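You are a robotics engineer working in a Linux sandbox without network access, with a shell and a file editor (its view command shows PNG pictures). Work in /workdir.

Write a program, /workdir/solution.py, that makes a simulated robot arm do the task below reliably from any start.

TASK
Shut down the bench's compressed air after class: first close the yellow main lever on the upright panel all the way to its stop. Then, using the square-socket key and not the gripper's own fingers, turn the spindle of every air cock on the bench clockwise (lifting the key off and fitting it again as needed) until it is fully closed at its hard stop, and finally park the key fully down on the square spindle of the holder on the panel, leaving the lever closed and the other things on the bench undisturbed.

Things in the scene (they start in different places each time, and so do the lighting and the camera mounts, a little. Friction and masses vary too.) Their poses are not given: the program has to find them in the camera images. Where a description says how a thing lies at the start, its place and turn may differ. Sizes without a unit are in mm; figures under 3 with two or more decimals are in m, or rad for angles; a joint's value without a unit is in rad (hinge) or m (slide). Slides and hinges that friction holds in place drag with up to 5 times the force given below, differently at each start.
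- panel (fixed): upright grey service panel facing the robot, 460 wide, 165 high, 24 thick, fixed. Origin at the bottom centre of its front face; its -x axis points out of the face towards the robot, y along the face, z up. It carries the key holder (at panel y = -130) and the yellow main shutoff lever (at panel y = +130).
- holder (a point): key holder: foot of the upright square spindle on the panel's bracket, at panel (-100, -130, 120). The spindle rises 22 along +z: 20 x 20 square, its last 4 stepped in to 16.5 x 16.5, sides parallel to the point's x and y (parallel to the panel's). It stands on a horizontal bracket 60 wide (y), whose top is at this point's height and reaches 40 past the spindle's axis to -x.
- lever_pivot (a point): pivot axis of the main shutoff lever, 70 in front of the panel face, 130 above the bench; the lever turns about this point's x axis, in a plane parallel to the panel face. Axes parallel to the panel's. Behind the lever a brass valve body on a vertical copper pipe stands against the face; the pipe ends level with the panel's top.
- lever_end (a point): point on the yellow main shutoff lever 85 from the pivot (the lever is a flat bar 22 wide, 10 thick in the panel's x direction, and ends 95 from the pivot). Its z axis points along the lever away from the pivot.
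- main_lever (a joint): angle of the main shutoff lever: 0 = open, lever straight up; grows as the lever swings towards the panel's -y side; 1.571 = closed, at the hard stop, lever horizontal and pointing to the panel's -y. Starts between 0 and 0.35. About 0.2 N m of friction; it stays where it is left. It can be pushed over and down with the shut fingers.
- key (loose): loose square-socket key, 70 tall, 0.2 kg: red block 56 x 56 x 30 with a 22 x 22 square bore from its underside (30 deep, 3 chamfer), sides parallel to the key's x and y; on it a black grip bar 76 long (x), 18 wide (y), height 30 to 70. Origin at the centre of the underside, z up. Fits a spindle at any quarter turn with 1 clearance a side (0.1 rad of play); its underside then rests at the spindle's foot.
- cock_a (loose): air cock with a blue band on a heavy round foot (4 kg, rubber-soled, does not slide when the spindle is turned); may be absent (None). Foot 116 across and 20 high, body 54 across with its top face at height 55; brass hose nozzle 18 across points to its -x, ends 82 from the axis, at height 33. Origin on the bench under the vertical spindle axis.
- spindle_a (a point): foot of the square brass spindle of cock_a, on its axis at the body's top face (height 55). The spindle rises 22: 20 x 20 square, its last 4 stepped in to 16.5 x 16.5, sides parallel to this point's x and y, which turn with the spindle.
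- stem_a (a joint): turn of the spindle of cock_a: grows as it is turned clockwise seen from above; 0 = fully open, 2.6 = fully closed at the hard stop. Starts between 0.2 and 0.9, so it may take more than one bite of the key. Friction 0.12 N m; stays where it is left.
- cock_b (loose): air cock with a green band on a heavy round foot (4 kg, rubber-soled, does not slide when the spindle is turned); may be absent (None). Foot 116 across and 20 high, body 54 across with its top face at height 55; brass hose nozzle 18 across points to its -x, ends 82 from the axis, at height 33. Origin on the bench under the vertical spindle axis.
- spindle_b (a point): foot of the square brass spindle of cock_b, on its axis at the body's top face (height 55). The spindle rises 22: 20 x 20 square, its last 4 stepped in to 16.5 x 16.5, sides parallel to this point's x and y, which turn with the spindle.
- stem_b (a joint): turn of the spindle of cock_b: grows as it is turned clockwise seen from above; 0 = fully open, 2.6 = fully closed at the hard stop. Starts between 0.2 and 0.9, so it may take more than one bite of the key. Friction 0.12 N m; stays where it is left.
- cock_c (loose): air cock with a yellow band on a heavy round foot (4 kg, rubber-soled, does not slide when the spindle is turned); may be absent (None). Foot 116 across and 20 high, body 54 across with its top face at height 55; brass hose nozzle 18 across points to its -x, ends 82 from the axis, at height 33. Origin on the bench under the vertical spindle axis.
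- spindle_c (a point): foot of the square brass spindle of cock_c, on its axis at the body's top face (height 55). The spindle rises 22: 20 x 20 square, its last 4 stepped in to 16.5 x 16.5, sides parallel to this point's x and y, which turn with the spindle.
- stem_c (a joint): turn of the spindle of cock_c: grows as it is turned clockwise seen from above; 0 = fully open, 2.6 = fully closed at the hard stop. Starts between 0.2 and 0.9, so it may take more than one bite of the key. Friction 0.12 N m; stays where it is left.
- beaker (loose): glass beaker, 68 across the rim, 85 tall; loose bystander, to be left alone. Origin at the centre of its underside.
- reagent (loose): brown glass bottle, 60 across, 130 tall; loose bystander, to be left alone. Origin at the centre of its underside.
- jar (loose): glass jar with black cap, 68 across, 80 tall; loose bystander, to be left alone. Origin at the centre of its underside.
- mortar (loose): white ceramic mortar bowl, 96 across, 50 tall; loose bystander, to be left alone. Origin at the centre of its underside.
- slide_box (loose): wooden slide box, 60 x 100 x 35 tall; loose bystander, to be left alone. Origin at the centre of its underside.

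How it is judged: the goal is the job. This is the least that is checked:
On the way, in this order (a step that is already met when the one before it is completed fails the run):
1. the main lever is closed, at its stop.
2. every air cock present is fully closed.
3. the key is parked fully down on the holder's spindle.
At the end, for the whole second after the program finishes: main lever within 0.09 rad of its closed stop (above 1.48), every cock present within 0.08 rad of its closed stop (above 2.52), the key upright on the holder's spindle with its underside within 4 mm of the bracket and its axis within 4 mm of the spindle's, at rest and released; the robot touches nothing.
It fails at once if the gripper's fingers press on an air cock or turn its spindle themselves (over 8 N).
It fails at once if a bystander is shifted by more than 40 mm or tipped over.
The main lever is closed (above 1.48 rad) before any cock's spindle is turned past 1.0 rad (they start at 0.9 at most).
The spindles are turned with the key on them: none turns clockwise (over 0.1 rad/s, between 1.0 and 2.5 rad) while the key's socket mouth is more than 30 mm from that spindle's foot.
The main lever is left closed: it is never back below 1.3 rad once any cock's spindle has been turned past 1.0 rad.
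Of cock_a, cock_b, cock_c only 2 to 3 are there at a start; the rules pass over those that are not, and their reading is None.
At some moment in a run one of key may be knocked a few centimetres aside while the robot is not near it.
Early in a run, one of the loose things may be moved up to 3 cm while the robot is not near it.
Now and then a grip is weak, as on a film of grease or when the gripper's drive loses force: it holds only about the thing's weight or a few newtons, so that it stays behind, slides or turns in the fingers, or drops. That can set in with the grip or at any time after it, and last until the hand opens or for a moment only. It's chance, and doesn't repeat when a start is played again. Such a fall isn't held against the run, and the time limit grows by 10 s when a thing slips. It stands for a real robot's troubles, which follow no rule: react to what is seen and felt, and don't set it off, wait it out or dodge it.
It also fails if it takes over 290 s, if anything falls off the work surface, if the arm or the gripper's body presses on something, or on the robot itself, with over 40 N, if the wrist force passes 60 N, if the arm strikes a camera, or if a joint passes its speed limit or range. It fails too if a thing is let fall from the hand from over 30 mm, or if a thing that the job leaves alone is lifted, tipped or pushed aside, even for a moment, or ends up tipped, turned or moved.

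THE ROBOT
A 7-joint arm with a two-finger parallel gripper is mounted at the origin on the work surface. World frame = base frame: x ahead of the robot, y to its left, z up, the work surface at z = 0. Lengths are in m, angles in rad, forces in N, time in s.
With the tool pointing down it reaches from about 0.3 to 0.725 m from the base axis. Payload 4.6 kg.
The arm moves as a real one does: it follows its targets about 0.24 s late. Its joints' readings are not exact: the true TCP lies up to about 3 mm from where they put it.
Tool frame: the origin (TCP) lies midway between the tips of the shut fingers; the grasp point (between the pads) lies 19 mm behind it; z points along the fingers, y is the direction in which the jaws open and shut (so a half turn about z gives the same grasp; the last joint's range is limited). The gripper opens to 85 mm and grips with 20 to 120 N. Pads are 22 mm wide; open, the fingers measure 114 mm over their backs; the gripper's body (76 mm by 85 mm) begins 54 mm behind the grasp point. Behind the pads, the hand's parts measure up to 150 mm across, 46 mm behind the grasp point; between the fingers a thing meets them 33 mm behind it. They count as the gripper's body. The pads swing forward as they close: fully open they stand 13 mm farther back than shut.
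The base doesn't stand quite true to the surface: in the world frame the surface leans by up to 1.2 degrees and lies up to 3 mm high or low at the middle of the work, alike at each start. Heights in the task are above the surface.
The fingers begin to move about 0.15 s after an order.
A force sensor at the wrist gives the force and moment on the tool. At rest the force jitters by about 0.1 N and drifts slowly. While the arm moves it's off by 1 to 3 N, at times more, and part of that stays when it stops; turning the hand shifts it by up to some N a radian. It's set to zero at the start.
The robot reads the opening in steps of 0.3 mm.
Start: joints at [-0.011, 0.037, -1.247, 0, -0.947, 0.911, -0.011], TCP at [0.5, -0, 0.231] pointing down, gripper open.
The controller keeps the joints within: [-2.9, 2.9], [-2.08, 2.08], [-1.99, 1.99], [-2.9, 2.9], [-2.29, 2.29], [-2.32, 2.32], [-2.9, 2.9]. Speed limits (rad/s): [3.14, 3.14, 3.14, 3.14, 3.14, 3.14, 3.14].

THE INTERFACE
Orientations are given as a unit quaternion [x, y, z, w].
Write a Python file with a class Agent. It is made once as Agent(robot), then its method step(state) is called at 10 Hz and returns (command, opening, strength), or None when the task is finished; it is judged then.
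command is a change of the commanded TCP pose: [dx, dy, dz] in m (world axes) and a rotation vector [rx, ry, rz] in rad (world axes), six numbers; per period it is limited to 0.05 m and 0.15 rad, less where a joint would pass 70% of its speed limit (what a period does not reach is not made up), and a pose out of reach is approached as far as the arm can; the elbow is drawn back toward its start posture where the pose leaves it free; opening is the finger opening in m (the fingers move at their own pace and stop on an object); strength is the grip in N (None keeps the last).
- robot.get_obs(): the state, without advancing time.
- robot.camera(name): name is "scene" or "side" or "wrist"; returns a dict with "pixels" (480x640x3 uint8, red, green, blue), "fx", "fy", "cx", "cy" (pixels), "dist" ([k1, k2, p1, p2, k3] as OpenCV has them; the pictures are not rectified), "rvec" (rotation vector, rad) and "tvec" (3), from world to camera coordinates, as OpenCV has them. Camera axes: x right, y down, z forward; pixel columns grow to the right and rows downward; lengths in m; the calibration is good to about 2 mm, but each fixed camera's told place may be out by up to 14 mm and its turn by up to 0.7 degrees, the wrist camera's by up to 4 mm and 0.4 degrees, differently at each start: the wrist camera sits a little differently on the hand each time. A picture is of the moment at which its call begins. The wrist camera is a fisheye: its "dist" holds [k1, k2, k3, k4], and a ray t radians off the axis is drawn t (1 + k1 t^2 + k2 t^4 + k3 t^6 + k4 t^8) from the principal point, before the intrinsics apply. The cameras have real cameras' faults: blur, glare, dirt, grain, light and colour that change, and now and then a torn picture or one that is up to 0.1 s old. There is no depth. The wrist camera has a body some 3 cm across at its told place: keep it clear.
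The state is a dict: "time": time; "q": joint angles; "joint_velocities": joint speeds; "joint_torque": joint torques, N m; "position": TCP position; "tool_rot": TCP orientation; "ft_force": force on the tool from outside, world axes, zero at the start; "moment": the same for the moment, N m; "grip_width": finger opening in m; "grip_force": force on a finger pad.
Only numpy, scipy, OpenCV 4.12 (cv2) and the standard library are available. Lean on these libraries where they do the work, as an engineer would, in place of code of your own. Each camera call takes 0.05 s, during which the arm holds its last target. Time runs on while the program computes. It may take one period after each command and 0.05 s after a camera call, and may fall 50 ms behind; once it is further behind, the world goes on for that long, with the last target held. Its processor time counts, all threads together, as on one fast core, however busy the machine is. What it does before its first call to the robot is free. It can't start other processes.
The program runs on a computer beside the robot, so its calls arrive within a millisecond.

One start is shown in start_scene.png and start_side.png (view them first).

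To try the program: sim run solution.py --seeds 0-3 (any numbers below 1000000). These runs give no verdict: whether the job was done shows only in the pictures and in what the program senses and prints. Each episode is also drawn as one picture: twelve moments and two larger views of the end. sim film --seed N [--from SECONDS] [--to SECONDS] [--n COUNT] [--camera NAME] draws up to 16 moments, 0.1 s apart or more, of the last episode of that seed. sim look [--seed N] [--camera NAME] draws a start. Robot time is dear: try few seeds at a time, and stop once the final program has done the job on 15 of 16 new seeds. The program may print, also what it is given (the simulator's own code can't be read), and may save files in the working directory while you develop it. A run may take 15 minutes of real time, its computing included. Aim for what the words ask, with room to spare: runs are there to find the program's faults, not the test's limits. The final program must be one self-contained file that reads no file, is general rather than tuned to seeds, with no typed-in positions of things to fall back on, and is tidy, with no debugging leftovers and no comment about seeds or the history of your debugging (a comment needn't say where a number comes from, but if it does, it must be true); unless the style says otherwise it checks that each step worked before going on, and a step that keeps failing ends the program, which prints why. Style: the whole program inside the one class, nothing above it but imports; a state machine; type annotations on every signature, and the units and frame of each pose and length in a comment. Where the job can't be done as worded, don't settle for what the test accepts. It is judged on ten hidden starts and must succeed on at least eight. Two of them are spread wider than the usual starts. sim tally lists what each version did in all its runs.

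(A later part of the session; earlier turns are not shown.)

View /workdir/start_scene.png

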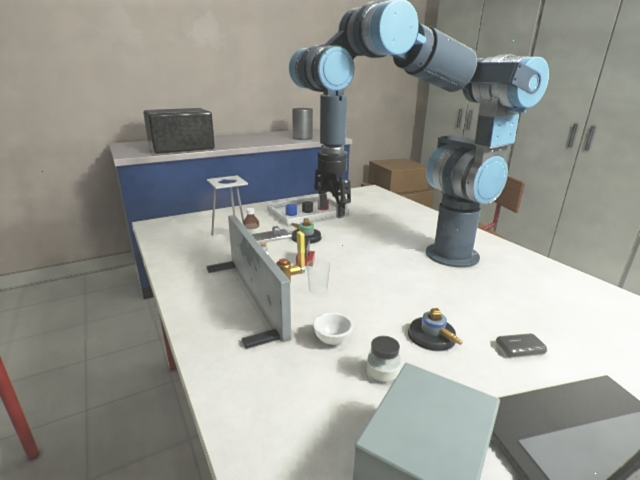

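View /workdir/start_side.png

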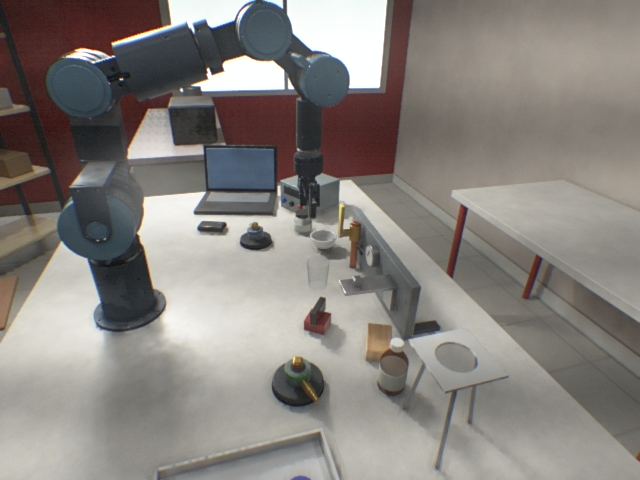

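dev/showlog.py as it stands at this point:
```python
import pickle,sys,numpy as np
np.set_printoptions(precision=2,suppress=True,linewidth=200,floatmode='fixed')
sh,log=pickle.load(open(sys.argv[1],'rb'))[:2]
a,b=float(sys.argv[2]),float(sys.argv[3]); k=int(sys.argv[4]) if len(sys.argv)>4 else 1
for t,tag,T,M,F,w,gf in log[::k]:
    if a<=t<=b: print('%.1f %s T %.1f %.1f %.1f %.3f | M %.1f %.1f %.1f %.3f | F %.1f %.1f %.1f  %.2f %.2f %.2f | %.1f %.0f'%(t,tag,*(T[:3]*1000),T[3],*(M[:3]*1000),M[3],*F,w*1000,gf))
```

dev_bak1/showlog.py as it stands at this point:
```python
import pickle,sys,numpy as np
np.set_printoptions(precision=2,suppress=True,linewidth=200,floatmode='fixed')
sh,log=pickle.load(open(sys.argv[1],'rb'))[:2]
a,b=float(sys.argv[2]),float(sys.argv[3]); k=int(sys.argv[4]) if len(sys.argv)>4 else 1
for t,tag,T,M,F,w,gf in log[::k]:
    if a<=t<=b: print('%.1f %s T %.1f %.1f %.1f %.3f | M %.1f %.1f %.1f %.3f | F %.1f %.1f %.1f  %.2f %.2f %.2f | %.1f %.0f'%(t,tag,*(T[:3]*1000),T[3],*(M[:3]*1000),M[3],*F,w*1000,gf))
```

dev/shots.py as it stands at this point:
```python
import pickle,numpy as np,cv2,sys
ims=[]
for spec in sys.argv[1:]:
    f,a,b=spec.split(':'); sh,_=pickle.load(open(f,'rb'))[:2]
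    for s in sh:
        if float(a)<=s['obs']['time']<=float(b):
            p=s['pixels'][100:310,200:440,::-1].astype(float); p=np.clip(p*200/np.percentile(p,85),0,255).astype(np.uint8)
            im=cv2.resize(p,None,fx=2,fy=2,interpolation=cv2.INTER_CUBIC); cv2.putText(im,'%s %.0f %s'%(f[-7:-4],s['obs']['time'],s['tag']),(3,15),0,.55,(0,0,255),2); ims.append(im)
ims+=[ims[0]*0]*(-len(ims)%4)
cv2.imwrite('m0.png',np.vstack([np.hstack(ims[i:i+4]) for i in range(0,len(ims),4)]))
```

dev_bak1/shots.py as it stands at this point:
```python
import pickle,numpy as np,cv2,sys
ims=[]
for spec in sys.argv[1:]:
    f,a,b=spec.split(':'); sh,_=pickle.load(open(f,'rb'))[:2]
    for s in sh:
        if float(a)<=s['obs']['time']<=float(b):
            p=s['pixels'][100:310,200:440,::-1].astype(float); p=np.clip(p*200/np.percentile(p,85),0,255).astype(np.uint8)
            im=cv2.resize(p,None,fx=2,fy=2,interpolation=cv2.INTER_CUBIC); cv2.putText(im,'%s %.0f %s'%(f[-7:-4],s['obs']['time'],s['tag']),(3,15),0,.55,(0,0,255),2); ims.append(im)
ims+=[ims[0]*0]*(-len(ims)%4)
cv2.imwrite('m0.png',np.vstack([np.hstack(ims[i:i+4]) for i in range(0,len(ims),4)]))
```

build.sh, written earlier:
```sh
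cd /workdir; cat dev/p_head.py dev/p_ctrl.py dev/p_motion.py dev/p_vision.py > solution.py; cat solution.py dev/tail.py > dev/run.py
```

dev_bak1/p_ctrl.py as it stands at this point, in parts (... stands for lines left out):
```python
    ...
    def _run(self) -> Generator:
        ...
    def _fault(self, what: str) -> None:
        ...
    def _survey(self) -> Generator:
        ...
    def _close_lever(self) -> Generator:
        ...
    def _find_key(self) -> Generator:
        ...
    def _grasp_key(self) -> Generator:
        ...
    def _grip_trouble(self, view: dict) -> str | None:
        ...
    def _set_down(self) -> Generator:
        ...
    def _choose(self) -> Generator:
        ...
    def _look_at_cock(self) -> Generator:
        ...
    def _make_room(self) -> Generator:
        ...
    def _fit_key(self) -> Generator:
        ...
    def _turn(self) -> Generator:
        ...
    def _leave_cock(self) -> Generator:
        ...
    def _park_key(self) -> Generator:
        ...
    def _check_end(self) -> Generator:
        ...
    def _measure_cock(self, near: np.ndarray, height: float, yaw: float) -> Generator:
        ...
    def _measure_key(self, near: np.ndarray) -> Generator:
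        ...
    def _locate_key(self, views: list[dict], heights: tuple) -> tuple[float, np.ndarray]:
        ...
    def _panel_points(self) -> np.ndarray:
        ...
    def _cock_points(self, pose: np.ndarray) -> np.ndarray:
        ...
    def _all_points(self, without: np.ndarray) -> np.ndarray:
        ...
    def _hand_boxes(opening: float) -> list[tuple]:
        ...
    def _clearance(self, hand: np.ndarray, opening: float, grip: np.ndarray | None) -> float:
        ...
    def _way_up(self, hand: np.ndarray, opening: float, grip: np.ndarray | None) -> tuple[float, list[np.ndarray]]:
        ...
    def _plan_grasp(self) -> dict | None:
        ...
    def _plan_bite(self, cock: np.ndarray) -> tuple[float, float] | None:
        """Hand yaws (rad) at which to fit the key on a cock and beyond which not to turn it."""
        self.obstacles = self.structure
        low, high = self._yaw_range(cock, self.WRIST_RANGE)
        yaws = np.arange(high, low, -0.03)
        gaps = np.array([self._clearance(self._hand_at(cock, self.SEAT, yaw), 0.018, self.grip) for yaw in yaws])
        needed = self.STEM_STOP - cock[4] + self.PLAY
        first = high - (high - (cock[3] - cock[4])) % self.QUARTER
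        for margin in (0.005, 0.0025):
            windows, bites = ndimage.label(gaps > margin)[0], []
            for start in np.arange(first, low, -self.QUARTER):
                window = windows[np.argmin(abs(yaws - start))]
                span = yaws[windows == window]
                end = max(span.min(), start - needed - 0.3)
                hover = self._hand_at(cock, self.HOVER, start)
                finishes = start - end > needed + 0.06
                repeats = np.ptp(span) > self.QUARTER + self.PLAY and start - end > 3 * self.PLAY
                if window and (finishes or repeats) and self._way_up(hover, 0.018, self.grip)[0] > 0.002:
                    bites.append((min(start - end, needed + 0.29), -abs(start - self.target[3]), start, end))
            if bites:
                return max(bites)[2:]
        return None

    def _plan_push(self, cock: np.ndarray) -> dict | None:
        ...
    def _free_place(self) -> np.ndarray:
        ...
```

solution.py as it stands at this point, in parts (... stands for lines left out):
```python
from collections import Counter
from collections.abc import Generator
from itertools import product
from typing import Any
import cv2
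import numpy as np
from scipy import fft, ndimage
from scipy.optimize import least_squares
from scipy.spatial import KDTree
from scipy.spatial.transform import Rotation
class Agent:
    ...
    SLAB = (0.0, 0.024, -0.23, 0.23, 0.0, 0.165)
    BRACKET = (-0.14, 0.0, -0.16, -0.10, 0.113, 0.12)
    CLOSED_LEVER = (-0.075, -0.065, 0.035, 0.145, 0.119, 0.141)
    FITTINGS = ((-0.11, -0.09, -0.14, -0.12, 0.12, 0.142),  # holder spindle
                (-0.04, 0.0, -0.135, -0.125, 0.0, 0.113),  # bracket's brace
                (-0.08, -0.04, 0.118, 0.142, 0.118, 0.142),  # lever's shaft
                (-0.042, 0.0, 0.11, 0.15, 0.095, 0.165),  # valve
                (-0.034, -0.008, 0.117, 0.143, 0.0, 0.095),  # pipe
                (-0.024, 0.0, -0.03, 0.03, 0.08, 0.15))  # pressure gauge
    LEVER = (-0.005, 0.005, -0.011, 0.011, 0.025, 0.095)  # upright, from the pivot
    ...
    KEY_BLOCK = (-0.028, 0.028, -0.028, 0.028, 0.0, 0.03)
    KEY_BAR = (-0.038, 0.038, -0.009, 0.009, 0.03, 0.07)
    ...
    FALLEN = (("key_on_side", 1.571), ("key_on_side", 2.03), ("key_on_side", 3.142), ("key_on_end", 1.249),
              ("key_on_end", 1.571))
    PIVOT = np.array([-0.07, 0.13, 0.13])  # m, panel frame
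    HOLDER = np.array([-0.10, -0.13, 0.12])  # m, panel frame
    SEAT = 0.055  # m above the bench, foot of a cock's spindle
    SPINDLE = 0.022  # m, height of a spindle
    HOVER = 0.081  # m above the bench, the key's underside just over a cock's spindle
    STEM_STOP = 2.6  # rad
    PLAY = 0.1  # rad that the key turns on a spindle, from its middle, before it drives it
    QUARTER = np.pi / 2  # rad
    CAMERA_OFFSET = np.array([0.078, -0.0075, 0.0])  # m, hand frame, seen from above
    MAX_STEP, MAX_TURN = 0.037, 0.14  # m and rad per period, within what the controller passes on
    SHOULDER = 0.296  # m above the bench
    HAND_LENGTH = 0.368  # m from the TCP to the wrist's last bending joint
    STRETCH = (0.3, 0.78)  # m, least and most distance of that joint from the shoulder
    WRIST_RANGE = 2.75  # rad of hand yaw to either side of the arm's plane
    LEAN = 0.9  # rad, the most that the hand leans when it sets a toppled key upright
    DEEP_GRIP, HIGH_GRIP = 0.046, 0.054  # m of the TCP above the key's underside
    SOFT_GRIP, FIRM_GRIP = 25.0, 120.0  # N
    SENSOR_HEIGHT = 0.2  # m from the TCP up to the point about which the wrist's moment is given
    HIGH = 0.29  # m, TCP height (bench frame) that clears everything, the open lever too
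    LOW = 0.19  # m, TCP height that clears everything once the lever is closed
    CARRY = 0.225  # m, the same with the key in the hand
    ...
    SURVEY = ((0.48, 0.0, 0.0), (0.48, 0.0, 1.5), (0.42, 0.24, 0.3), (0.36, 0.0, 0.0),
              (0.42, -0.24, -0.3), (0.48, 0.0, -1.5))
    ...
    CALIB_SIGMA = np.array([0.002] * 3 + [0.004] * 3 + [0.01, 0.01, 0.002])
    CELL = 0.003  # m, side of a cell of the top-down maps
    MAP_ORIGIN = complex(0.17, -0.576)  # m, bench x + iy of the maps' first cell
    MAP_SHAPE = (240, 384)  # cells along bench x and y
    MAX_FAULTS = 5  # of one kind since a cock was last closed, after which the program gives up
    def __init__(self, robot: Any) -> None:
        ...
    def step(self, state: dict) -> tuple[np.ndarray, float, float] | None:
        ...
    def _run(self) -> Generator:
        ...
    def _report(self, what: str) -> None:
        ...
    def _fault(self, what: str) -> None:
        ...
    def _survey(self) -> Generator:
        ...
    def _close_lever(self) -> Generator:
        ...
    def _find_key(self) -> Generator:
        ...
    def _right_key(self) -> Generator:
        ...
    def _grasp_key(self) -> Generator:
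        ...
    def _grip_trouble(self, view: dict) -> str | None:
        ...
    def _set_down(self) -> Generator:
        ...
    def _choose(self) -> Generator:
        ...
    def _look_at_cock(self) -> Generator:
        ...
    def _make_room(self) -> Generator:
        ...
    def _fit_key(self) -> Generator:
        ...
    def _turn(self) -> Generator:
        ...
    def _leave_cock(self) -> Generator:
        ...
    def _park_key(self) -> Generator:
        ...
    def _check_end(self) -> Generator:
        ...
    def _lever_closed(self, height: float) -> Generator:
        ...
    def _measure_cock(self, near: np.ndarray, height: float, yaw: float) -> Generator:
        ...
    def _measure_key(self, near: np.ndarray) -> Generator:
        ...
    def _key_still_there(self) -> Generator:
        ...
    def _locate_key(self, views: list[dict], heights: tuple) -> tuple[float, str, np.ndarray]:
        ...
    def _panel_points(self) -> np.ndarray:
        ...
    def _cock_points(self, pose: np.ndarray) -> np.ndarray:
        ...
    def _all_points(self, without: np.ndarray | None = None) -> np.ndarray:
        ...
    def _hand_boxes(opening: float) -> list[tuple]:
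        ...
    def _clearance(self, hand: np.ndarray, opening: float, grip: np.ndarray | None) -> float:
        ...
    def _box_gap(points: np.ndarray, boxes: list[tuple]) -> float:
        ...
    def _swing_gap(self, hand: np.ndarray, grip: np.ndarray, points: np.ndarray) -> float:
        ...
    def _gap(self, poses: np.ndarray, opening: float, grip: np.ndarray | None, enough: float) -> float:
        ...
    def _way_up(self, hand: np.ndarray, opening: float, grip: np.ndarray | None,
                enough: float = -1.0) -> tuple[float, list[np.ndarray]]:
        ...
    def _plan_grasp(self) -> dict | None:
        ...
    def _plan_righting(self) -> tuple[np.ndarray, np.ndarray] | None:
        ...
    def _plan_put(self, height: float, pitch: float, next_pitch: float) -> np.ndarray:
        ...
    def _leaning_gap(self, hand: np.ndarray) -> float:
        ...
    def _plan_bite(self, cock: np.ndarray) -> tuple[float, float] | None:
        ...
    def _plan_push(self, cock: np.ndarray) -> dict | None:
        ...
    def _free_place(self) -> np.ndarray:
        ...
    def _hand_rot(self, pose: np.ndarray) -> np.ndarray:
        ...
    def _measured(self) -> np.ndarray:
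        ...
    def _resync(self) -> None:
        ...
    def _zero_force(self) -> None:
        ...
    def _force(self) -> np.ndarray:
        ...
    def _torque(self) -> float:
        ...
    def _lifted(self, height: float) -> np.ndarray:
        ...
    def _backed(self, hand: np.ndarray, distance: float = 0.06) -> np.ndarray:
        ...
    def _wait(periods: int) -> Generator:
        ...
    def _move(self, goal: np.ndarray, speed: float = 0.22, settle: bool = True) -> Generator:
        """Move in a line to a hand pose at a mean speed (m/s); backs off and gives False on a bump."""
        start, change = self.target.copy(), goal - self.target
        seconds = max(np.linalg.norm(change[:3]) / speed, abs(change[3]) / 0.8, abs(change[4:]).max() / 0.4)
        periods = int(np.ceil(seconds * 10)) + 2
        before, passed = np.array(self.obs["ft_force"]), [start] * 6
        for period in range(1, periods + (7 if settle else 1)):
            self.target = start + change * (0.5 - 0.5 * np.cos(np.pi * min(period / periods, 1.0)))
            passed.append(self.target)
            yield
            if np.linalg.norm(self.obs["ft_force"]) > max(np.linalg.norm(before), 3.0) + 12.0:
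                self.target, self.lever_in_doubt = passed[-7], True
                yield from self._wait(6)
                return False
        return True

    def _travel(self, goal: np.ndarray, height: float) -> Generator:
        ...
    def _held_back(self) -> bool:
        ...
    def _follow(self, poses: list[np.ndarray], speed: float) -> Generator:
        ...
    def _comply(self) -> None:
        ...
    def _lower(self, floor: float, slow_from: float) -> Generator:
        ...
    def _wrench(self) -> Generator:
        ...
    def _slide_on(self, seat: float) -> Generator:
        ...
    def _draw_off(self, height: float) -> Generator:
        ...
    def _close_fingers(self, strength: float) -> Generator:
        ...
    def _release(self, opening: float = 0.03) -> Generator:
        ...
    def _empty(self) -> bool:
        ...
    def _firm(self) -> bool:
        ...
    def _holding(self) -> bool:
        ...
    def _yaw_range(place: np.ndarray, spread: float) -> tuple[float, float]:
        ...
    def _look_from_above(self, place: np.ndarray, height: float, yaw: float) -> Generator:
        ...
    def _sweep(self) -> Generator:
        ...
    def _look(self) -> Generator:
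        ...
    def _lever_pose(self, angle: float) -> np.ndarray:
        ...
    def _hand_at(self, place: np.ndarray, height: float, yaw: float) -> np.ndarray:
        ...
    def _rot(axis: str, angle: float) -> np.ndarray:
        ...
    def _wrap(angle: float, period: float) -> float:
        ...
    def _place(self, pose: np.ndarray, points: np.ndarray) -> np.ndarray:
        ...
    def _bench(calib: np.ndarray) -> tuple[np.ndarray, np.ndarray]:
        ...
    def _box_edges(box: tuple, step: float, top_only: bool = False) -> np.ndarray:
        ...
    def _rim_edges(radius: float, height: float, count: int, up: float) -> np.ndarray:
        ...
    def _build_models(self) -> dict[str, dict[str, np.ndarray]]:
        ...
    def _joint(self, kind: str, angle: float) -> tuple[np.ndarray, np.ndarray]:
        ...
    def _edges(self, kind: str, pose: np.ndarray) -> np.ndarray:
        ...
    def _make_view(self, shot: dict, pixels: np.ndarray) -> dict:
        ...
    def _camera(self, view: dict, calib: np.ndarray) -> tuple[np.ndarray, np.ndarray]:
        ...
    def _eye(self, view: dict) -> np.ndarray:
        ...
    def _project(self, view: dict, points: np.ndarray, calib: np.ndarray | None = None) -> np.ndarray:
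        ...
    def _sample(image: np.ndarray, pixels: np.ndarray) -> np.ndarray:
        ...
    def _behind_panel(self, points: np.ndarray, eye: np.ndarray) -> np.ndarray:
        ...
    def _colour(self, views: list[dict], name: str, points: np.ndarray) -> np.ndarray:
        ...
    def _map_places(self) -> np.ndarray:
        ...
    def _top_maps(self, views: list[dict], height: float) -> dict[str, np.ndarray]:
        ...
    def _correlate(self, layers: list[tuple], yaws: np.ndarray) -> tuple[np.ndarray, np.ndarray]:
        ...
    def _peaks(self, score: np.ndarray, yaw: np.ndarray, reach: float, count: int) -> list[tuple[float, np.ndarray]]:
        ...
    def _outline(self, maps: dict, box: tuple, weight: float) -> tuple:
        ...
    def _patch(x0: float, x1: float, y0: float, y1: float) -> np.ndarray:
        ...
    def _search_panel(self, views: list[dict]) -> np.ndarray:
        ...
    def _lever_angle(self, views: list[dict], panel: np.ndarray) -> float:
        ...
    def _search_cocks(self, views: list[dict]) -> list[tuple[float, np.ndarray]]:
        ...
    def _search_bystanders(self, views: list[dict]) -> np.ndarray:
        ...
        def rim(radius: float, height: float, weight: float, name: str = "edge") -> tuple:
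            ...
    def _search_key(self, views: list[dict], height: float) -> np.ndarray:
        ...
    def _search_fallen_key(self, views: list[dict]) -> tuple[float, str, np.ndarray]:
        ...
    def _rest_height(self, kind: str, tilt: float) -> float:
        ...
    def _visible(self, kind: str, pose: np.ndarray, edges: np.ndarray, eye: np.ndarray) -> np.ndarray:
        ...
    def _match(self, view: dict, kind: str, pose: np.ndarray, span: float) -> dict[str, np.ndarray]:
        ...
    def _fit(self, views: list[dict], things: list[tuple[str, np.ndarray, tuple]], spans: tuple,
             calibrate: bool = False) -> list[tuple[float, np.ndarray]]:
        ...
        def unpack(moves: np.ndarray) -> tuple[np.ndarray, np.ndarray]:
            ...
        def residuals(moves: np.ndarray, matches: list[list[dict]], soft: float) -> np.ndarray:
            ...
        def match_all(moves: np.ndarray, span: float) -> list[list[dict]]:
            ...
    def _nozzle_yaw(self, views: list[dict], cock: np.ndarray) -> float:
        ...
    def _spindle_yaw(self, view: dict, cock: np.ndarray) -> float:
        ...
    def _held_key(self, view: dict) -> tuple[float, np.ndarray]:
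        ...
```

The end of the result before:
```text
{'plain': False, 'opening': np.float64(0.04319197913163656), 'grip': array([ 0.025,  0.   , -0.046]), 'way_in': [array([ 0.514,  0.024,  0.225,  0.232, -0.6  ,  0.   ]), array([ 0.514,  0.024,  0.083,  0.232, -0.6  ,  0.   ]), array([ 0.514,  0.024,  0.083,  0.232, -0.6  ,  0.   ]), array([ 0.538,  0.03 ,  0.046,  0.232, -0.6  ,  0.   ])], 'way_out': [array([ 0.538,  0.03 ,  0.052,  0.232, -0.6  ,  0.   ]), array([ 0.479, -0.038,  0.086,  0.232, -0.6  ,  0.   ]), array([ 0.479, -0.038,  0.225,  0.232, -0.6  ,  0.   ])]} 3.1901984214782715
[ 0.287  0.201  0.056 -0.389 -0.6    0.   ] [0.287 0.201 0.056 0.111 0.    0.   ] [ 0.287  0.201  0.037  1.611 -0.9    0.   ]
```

```bash
cd /workdir && python3 - <<'E'
def sub(f,a,b,n=1):
    s=open(f).read(); assert s.count(a)>=1,(f,a); open(f,'w').write(s.replace(a,b) if n==0 else s.replace(a,b,n))
c='dev/p_ctrl.py'
sub(c,''' for yaw in yaws]
        return np.r_[place[:2], height, yaws''',''' for yaw in yaws]
            merit += 0.04 * np.minimum(lean * np.cos(yaws - yaws.mean()), 0.0)  # leaning to the base cramps the arm
        return np.r_[place[:2], height, yaws''')
E
sh dev/build.sh; cat dev/run.py dev/stoptail.py > dev/stop.py; sim run dev/stop.py --seeds 203 | cut -c1-220 | tee out.txt; python3 dev/showlog.py $(grep -o '/workdir/data/r_.*pkl' out.txt) 50 72 5;  python3 dev/shots.py $(grep -o '/workdir/data/r_.*pkl' out.txt):44:80
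```

View /workdir/m0.png

```text
seed 203: ran (92.66 s, 5.81 s of it while the program computed)
  peaks (forces smoothed over 0.04 s; joint_speed as a share of its limit): {'wrist_N': 26.75, 'joint_speed': 0.7}
  printed:
    0 survey -> close_lever [ 0.6187 -0.0444  0.      0.0586  0.0747] calib [ 0.0029  0.0004  0.001   0.0008 -0.0053  0.006  -0.0063  0.0009 -0.0009] cocks [[-0.205, -0.037], [-0.269, -0.267], [-0.144, 0.231]]
    29 s: lever closed: stop felt, seen at 1.54 rad; 3 cocks to close
    14 close_lever -> find_key 1.544
    29 find_key -> grasp_key [0.5512 0.0511 0.     1.0286 0.    ] (0.75, 'key', array([0.5512, 0.0511, 0.    , 1.0286, 0.    ]))
    skew {'plain': False, 'opening': np.float64(0.04319197913163655), 'grip': array([ 0.025,  0.   , -0.046]), 'way_in': [array([ 0.514 ,  0.024 ,  0.225 ,  0.2286, -0.6   ,  0.    ]), array([ 0.514 ,  0.024 ,  0.0826,  
    35 grasp_key -> set_down [ 0.025  0.    -0.046] [ 0.0239 -0.0035 -0.047   0.0014]
    60 set_down -> find_key 
    71 find_key -> grasp_key [0.3013 0.1747 0.     2.0457 0.    ] (0.86, 'key', array([0.3013, 0.1747, 0.    , 2.0457, 0.    ]))
    78 grasp_key -> choose [ 0.     0.    -0.046] [-0.0032  0.0006 -0.048   0.0203]
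    /workdir/data/r_222012487286.pkl
seed 203 drawn, picture: /workdir/pics/film_67_203.png
1 run
50.1 grasp_key T 537.7 29.5 47.0 0.229 | M 536.9 29.3 48.2 0.228 | F 0.1 0.3 -0.4  -0.09 0.37 -0.03 | 43.0 0
50.6 grasp_key T 538.3 29.7 46.1 0.229 | M 538.0 29.6 46.6 0.228 | F 0.2 0.4 -0.1  -0.11 0.38 -0.02 | 43.0 0
51.1 grasp_key T 538.3 29.7 46.0 0.229 | M 538.4 29.7 46.0 0.228 | F 0.2 0.4 -0.0  -0.09 0.39 -0.02 | 43.0 0
51.6 grasp_key T 538.3 29.7 46.0 0.229 | M 538.4 29.7 46.0 0.228 | F 0.2 0.5 -0.1  -0.11 0.38 -0.02 | 43.0 0
52.1 grasp_key T 537.0 28.8 47.0 0.229 | M 538.3 29.2 46.1 0.231 | F -11.3 -5.5 11.4  -0.79 0.92 -0.06 | 30.0 24
52.6 grasp_key T 536.2 28.4 49.0 0.229 | M 536.2 29.2 47.6 0.230 | F -4.3 -2.4 -3.5  -0.62 1.50 -0.09 | 28.4 21
53.1 grasp_key T 535.7 28.0 49.0 0.229 | M 535.6 28.4 48.4 0.228 | F -3.7 -2.6 -2.9  -0.60 1.23 -0.20 | 26.4 21
53.8 grasp_key T 535.5 27.8 52.0 0.222 | M 536.1 27.7 51.8 0.223 | F 0.4 0.2 -3.1  -0.18 0.76 -0.02 | 17.3 27
54.3 grasp_key T 530.7 22.5 54.7 0.222 | M 534.9 27.5 52.2 0.223 | F 0.6 -0.1 -3.2  -0.17 0.73 -0.02 | 17.3 27
54.8 grasp_key T 514.0 3.7 64.2 0.222 | M 525.9 16.7 57.8 0.222 | F 0.5 0.5 -3.2  -0.17 0.71 -0.01 | 17.3 27
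55.3 grasp_key T 493.1 -19.7 76.1 0.222 | M 506.7 -4.6 68.2 0.221 | F 0.8 0.1 -3.1  -0.18 0.74 -0.03 | 17.3 27
55.8 grasp_key T 478.4 -36.4 84.5 0.222 | M 487.2 -26.5 79.4 0.221 | F 0.4 -0.1 -3.1  -0.18 0.74 -0.03 | 17.3 27
56.3 grasp_key T 475.7 -39.4 86.0 0.222 | M 476.7 -38.3 85.4 0.222 | F 0.4 -0.2 -3.0  -0.17 0.76 -0.03 | 17.3 27
56.8 grasp_key T 475.7 -39.4 86.4 0.222 | M 475.7 -39.4 86.0 0.222 | F 0.3 0.2 -2.9  -0.18 0.72 -0.01 | 17.3 27
57.3 grasp_key T 475.7 -39.4 99.3 0.222 | M 475.7 -39.5 89.2 0.220 | F 0.4 0.6 -3.0  -0.18 0.76 -0.02 | 17.3 27
57.8 grasp_key T 475.7 -39.4 127.2 0.222 | M 475.8 -39.4 107.9 0.222 | F 0.3 0.7 -2.7  -0.20 0.74 -0.04 | 17.3 27
58.3 grasp_key T 475.7 -39.4 162.8 0.222 | M 475.8 -39.4 139.2 0.222 | F 0.4 -0.2 -2.4  -0.18 0.76 -0.01 | 17.3 27
58.8 grasp_key T 475.7 -39.4 196.4 0.222 | M 475.5 -39.2 174.7 0.222 | F 0.6 -0.0 -2.8  -0.17 0.73 -0.03 | 17.3 27
59.3 grasp_key T 475.7 -39.4 219.0 0.222 | M 475.7 -39.4 205.2 0.222 | F 0.2 0.2 -2.7  -0.19 0.74 -0.01 | 17.3 27
59.8 grasp_key T 475.7 -39.4 225.0 0.222 | M 476.2 -39.5 223.2 0.223 | F 0.0 0.3 -2.8  -0.18 0.70 -0.03 | 17.3 27
60.3 grasp_key T 475.7 -39.4 225.0 0.222 | M 475.7 -39.2 225.0 0.222 | F -0.2 0.2 -3.2  -0.18 0.71 0.00 | 17.3 27
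61.0 set_down T 448.0 -4.2 225.0 0.023 | M 470.4 -32.0 224.6 0.183 | F -0.2 -0.0 -3.0  -0.19 0.73 -0.05 | 17.3 27
61.5 set_down T 381.3 80.8 225.0 -0.459 | M 427.8 15.3 215.8 -0.070 | F -0.8 0.2 -2.8  0.04 0.70 -0.01 | 17.3 27
62.0 set_down T 314.6 165.8 225.0 -0.940 | M 372.6 86.0 213.3 -0.472 | F -0.4 -0.0 -2.1  0.29 0.61 -0.01 | 17.3 27
62.5 set_down T 287.0 201.0 225.0 -1.139 | M 317.8 156.4 215.8 -0.873 | F -1.0 1.9 -3.5  0.55 0.47 0.02 | 17.3 27
63.0 set_down T 287.0 201.0 225.0 -1.139 | M 303.5 174.6 216.2 -0.973 | F -0.3 0.8 -2.5  0.59 0.40 0.01 | 17.3 27
63.5 set_down T 291.0 194.4 222.8 -1.098 | M 301.0 176.9 216.8 -0.991 | F 0.1 -0.4 -2.9  0.55 0.39 -0.01 | 17.3 27
64.0 set_down T 287.0 201.0 225.0 -1.139 | M 287.9 198.9 223.9 -1.126 | F -0.3 1.5 -2.8  0.65 0.34 0.01 | 17.3 27
64.5 set_down T 287.0 201.0 222.1 -1.139 | M 286.7 201.3 224.9 -1.138 | F -0.1 0.6 -2.7  0.65 0.32 0.02 | 17.3 27
65.0 set_down T 287.0 201.0 191.9 -1.139 | M 286.5 200.7 214.2 -1.139 | F -0.8 0.7 -2.5  0.64 0.30 0.02 | 17.3 27
65.5 set_down T 287.0 201.0 140.5 -1.139 | M 286.9 201.2 175.3 -1.139 | F -0.2 1.6 -3.1  0.64 0.32 0.01 | 17.3 27
66.0 set_down T 287.0 201.0 89.1 -1.139 | M 286.9 201.2 121.8 -1.139 | F -0.9 1.3 -3.7  0.64 0.32 0.01 | 17.3 27
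66.5 set_down T 287.0 201.0 58.9 -1.139 | M 286.9 201.1 76.2 -1.139 | F -0.7 -0.1 -3.4  0.67 0.34 0.01 | 17.3 27
67.0 set_down T 287.0 201.0 56.0 -1.139 | M 286.9 201.2 56.9 -1.139 | F 0.1 0.8 -2.8  0.67 0.34 0.01 | 17.3 27
67.5 set_down T 287.0 201.0 54.8 -1.139 | M 286.8 201.0 55.8 -1.139 | F -0.0 0.4 -3.0  0.66 0.31 0.02 | 17.3 27
68.0 set_down T 287.0 201.0 51.8 -1.139 | M 286.8 201.1 53.7 -1.139 | F -0.2 0.5 -3.0  0.66 0.33 0.01 | 17.3 27
68.5 set_down T 287.0 201.0 48.8 -1.139 | M 286.8 201.1 50.7 -1.139 | F -0.3 0.7 -2.4  0.68 0.32 -0.00 | 17.3 27
69.0 set_down T 287.0 201.0 45.8 -1.139 | M 286.8 201.0 47.6 -1.139 | F -0.2 0.6 -2.8  0.67 0.32 0.01 | 17.3 27
69.5 set_down T 287.0 201.0 44.8 -1.139 | M 286.7 201.0 45.3 -1.140 | F -1.2 2.9 14.4  -0.85 -0.45 -0.01 | 17.3 29
70.0 set_down T 287.0 201.3 44.7 -1.134 | M 286.8 201.0 45.2 -1.140 | F -2.9 5.0 20.3  -1.12 -0.49 -0.08 | 17.3 30
70.5 find_key T 287.0 201.3 47.8 -1.134 | M 286.5 201.3 44.4 -1.134 | F -0.5 0.6 -0.3  0.34 0.17 0.02 | 30.0 0
71.0 find_key T 287.0 201.3 140.1 -1.134 | M 286.8 201.4 70.6 -1.134 | F -0.3 1.0 -0.9  0.36 0.15 0.03 | 40.1 0
71.5 find_key T 287.0 201.3 263.2 -1.134 | M 287.6 202.4 186.7 -1.134 | F -0.5 0.3 -1.2  0.33 0.17 0.03 | 40.1 0
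```

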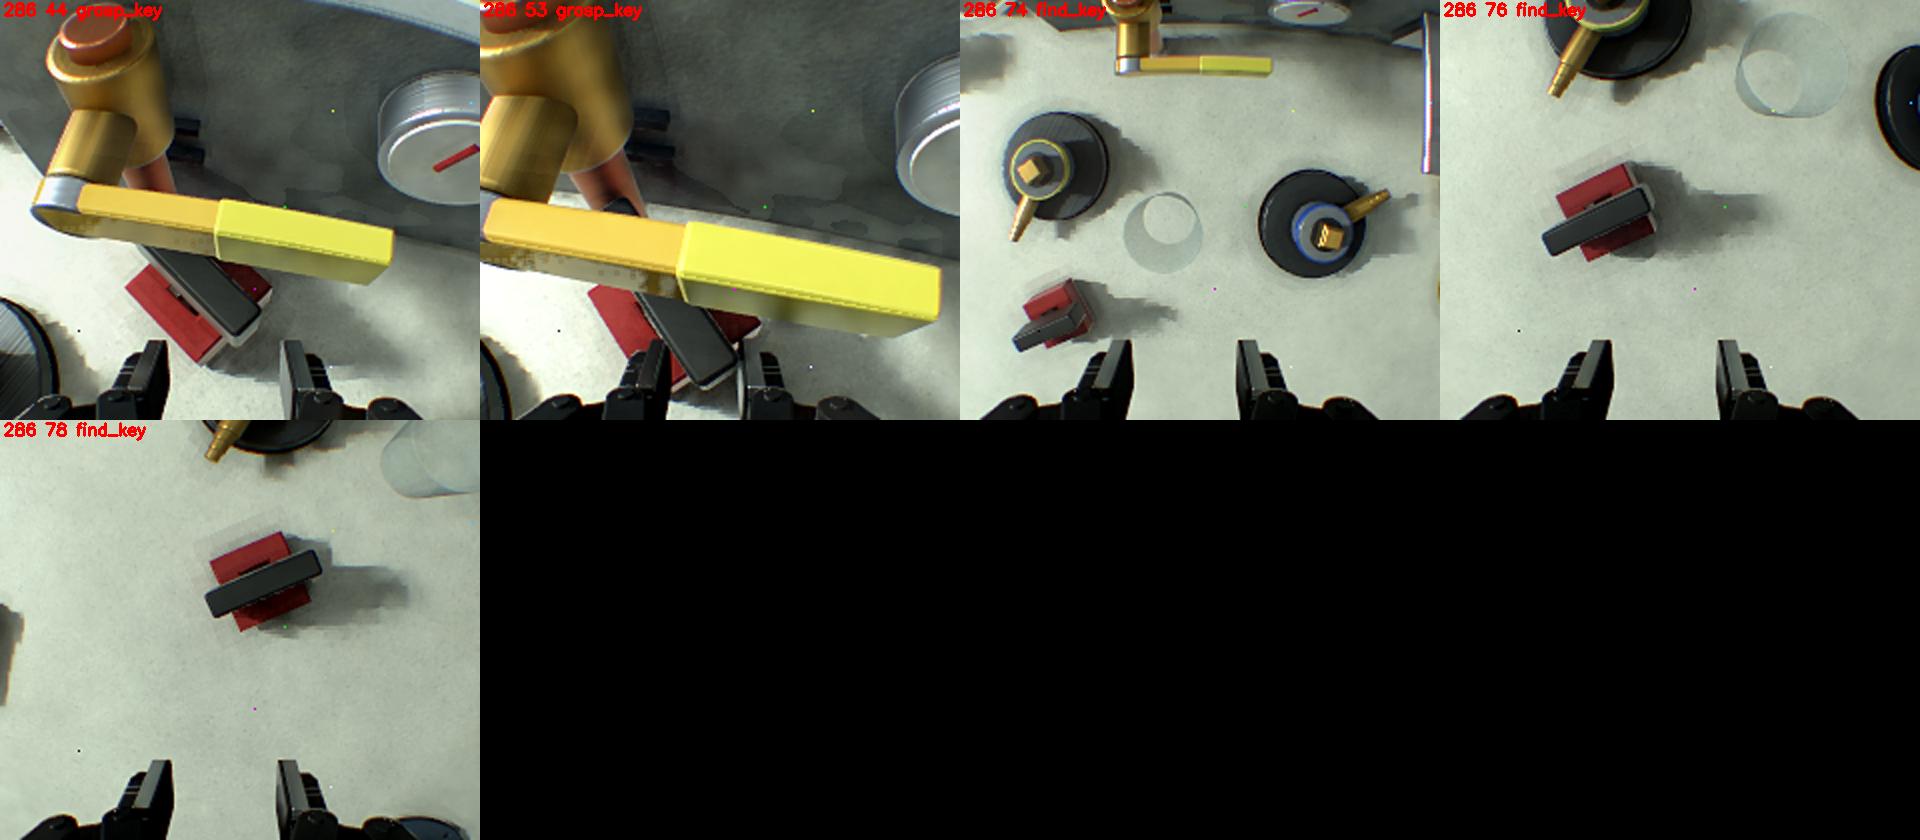

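```bash
cd /workdir && python3 - <<'E'
def sub(f,a,b,n=1):
    s=open(f).read(); assert s.count(a)>=1,(f,a); open(f,'w').write(s.replace(a,b) if n==0 else s.replace(a,b,n))
m='dev/p_motion.py'
sub(m,'''        periods = int(np.ceil(seconds * 10)) + 2
''','''        if max(abs(start[4]), abs(goal[4])) > 0.3:  # a leaning hand asks much more speed of the joints
            seconds = max(seconds, np.linalg.norm(change[:3]) / 0.13, abs(change[3]) / 0.45)
        periods = int(np.ceil(seconds * 10)) + 2
''')
E
sh dev/build.sh; sed -n 1,135p solution.py | tail -75; sim run solution.py --seeds 204-211 > o204.txt 2>&1; grep -v drawn o204.txt | cut -c1-170
```

```text
    SHOULDER = 0.296  # m above the bench
    HAND_LENGTH = 0.368  # m from the TCP to the wrist's last bending joint
    STRETCH = (0.3, 0.78)  # m, least and most distance of that joint from the shoulder
    WRIST_RANGE = 2.75  # rad of hand yaw to either side of the arm's plane
    LEAN = 0.9  # rad, the most that the hand leans when it sets a toppled key upright
    DEEP_GRIP, HIGH_GRIP = 0.046, 0.054  # m of the TCP above the key's underside
    SOFT_GRIP, FIRM_GRIP = 25.0, 120.0  # N
    SENSOR_HEIGHT = 0.2  # m from the TCP up to the point about which the wrist's moment is given
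    HIGH = 0.29  # m, TCP height (bench frame) that clears everything, the open lever too
    LOW = 0.19  # m, TCP height that clears everything once the lever is closed
    CARRY = 0.225  # m, the same with the key in the hand
    # Hand poses (x, y, yaw; m, rad, bench frame) from which the bench is surveyed.
    SURVEY = ((0.48, 0.0, 0.0), (0.48, 0.0, 1.5), (0.42, 0.24, 0.3), (0.36, 0.0, 0.0),
              (0.42, -0.24, -0.3), (0.48, 0.0, -1.5))

    # Spread of the calibration: camera shift (m) and turn (rad) in the camera frame, and the
    # bench's lean about world x and y (rad) and its height (m).
    CALIB_SIGMA = np.array([0.002] * 3 + [0.004] * 3 + [0.01, 0.01, 0.002])
    CELL = 0.003  # m, side of a cell of the top-down maps
    MAP_ORIGIN = complex(0.17, -0.576)  # m, bench x + iy of the maps' first cell
    MAP_SHAPE = (240, 384)  # cells along bench x and y

    MAX_FAULTS = 5  # of one kind since a cock was last closed, after which the program gives up

    def __init__(self, robot: Any) -> None:
        """Set up the models and the machine; nothing is known yet of where things are."""
        self.robot = robot
        self.models = self._build_models()
        self.states = {"survey": self._survey, "close_lever": self._close_lever, "find_key": self._find_key,
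                       "right_key": self._right_key, "grasp_key": self._grasp_key, "set_down": self._set_down,
                       "choose": self._choose, "look_at_cock": self._look_at_cock, "make_room": self._make_room,
                       "fit_key": self._fit_key, "turn": self._turn, "park_key": self._park_key,
                       "check_end": self._check_end}
        self.machine = self._run()
        self.faults: Counter = Counter()
        self.obs: dict = {}
        self.calib = np.zeros(9)  # laid out as CALIB_SIGMA
        self.sent: tuple[np.ndarray, np.ndarray] | None = None  # commanded TCP place (m) and rotation, world frame
        self.target = np.zeros(6)  # commanded hand pose
        self.opening = 0.085  # m
        self.strength = self.FIRM_GRIP  # N
        self.tare = np.zeros(6)  # force (N) and moment (N m) out of contact, world axes
        self.views: list[dict] = []  # of the survey
        self.panel: np.ndarray | None = None  # pose
        self.structure = np.zeros((0, 3))  # m, bench frame, points on the panel and its fittings
        self.bystanders = np.zeros((0, 3))  # m, bench frame, points on them
        self.obstacles = np.zeros((0, 3))  # m, bench frame, the points that the present plan keeps clear of
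        self.cocks: list[dict] = []
        self.key = np.zeros(5)  # pose at which the key was last known to be
        self.key_kind = "key"  # or one of the kinds in FALLEN
        self.carrying = False
        self.lever_in_doubt = False  # after a bump or a tight grasp, until it is seen again
        self.grip_height = self.DEEP_GRIP  # m
        self.grip = np.zeros(3)  # m, from the TCP to the held key's origin, along the key's axes
        self.grip_seen = np.zeros(4)  # the same and the key's pitch (rad), as seen when it was grasped
        self.cock: dict = {}  # the one being worked on
        self.bite: tuple[float, float] | None = None  # hand yaws (rad) at which it starts and must end

    def step(self, state: dict) -> tuple[np.ndarray, float, float] | None:
        """Run the machine for a period; gives the TCP's change of pose (m, rad, world frame)."""
        self.obs = state
        if self.sent is None:
            self._resync()
        if self.carrying and not self._empty():
            self.key[:2] = self._measured()[:2]
        if next(self.machine, "finished") == "finished":
            return None
        bench_rot, bench_shift = self._bench(self.calib)
        place = bench_rot @ self.target[:3] + bench_shift
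        rot = bench_rot @ self._hand_rot(self.target) * [1, -1, -1]
        command = np.r_[place - self.sent[0], Rotation.from_matrix(rot @ self.sent[1].T).as_rotvec()]
        command /= max(1.0, np.linalg.norm(command[:3]) / self.MAX_STEP, np.linalg.norm(command[3:]) / self.MAX_TURN)
        self.sent = self.sent[0] + command[:3], Rotation.from_rotvec(command[3:]).as_matrix() @ self.sent[1]
        return command, self.opening, self.strength

seed 204: ran (146.06 s, 3.81 s of it while the program computed)
  peaks (forces smoothed over 0.04 s; joint_speed as a share of its limit): {'wrist_N': 32.69, 'joint_speed': 0.55}
  printed:
    29 s: lever closed: stop felt, seen at 1.56 rad; 2 cocks to close
    102 s: cock closed: stop felt 1 time(s), stem seen at 2.61 rad
    125 s: cock closed: stop felt 1 time(s), stem seen at 2.59 rad
    145 s: key parked: seen 0.9 mm from the holder's foot; lever seen at 1.56 rad
seed 205: ran (173.04 s, 4.09 s of it while the program computed)
  peaks (forces smoothed over 0.04 s; joint_speed as a share of its limit): {'wrist_N': 34.02, 'joint_speed': 0.49}
  printed:
    29 s: lever closed: stop felt, seen at 1.54 rad; 3 cocks to close
    70 s: cock closed: stop felt 1 time(s), stem seen at 2.61 rad
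    92 s: a cock stands too close to the panel's fittings for the key and is slid clear
    126 s: cock closed: stop felt 1 time(s), stem seen at 2.62 rad
    152 s: cock closed: stop felt 1 time(s), stem seen at 2.60 rad
    172 s: key parked: seen 1.4 mm from the holder's foot; lever seen at 1.52 rad
seed 206: ran (177.82 s, 7.22 s of it while the program computed)
  peaks (forces smoothed over 0.04 s; joint_speed as a share of its limit): {'wrist_N': 38.33, 'joint_speed': 0.5}
  printed:
    29 s: lever closed: stop felt, seen at 1.55 rad; 2 cocks to close
    84 s: a cock stands too close to the panel's fittings for the key and is slid clear
    130 s: cock closed: stop felt 1 time(s), stem seen at 2.61 rad
    155 s: cock closed: stop felt 1 time(s), stem seen at 2.60 rad
    176 s: key parked: seen 1.0 mm from the holder's foot; lever seen at 1.56 rad
seed 207: ran (117.2 s, 3.1 s of it while the program computed)
  peaks (forces smoothed over 0.04 s; joint_speed as a share of its limit): {'wrist_N': 23.78, 'joint_speed': 0.49}
  printed:
    29 s: lever closed: stop felt, seen at 1.60 rad; 2 cocks to close
    70 s: cock closed: stop felt 1 time(s), stem seen at 2.63 rad
    96 s: cock closed: stop felt 1 time(s), stem seen at 2.59 rad
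    116 s: key parked: seen 0.7 mm from the holder's foot; lever seen at 1.59 rad
seed 208: ran (172.62 s, 4.07 s of it while the program computed)
  peaks (forces smoothed over 0.04 s; joint_speed as a share of its limit): {'wrist_N': 35.34, 'joint_speed': 0.54}
  printed:
    30 s: lever closed: stop felt, seen at 1.56 rad; 3 cocks to close
    104 s: cock closed: stop felt 1 time(s), stem seen at 2.61 rad
    127 s: cock closed: stop felt 1 time(s), stem seen at 2.62 rad
    151 s: cock closed: stop felt 1 time(s), stem seen at 2.61 rad
    171 s: key parked: seen 0.8 mm from the holder's foot; lever seen at 1.58 rad
seed 209: ran (115.92 s, 2.62 s of it while the program computed)
  peaks (forces smoothed over 0.04 s; joint_speed as a share of its limit): {'wrist_N': 32.06, 'joint_speed': 0.49}
  printed:
    29 s: lever closed: stop felt, seen at 1.54 rad; 2 cocks to close
    69 s: cock closed: stop felt 1 time(s), stem seen at 2.59 rad
    94 s: cock closed: stop felt 1 time(s), stem seen at 2.63 rad
    114 s: key parked: seen 0.6 mm from the holder's foot; lever seen at 1.53 rad
seed 210: ran (114.3 s, 2.8 s of it while the program computed)
  peaks (forces smoothed over 0.04 s; joint_speed as a share of its limit): {'wrist_N': 35.38, 'joint_speed': 0.49}
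  printed:
    29 s: lever closed: stop felt, seen at 1.55 rad; 2 cocks to close
    70 s: cock closed: stop felt 1 time(s), stem seen at 2.59 rad
    94 s: cock closed: stop felt 1 time(s), stem seen at 2.61 rad
    113 s: key parked: seen 1.0 mm from the holder's foot; lever seen at 1.56 rad
seed 211: ran (159.05 s, 3.55 s of it while the program computed)
  peaks (forces smoothed over 0.04 s; joint_speed as a share of its limit): {'wrist_N': 31.4, 'joint_speed': 0.49}
  printed:
    30 s: lever closed: stop felt, seen at 1.52 rad; 3 cocks to close
    48 s: the grip feels weak
    50 s: the grip feels weak
    84 s: cock closed: stop felt 1 time(s), stem seen at 2.59 rad
    112 s: cock closed: stop felt 0 time(s), stem seen at 2.62 rad
    137 s: cock closed: stop felt 1 time(s), stem seen at 2.62 rad
    158 s: key parked: seen 1.2 mm from the holder's foot; lever seen at 1.51 rad
8 run
```

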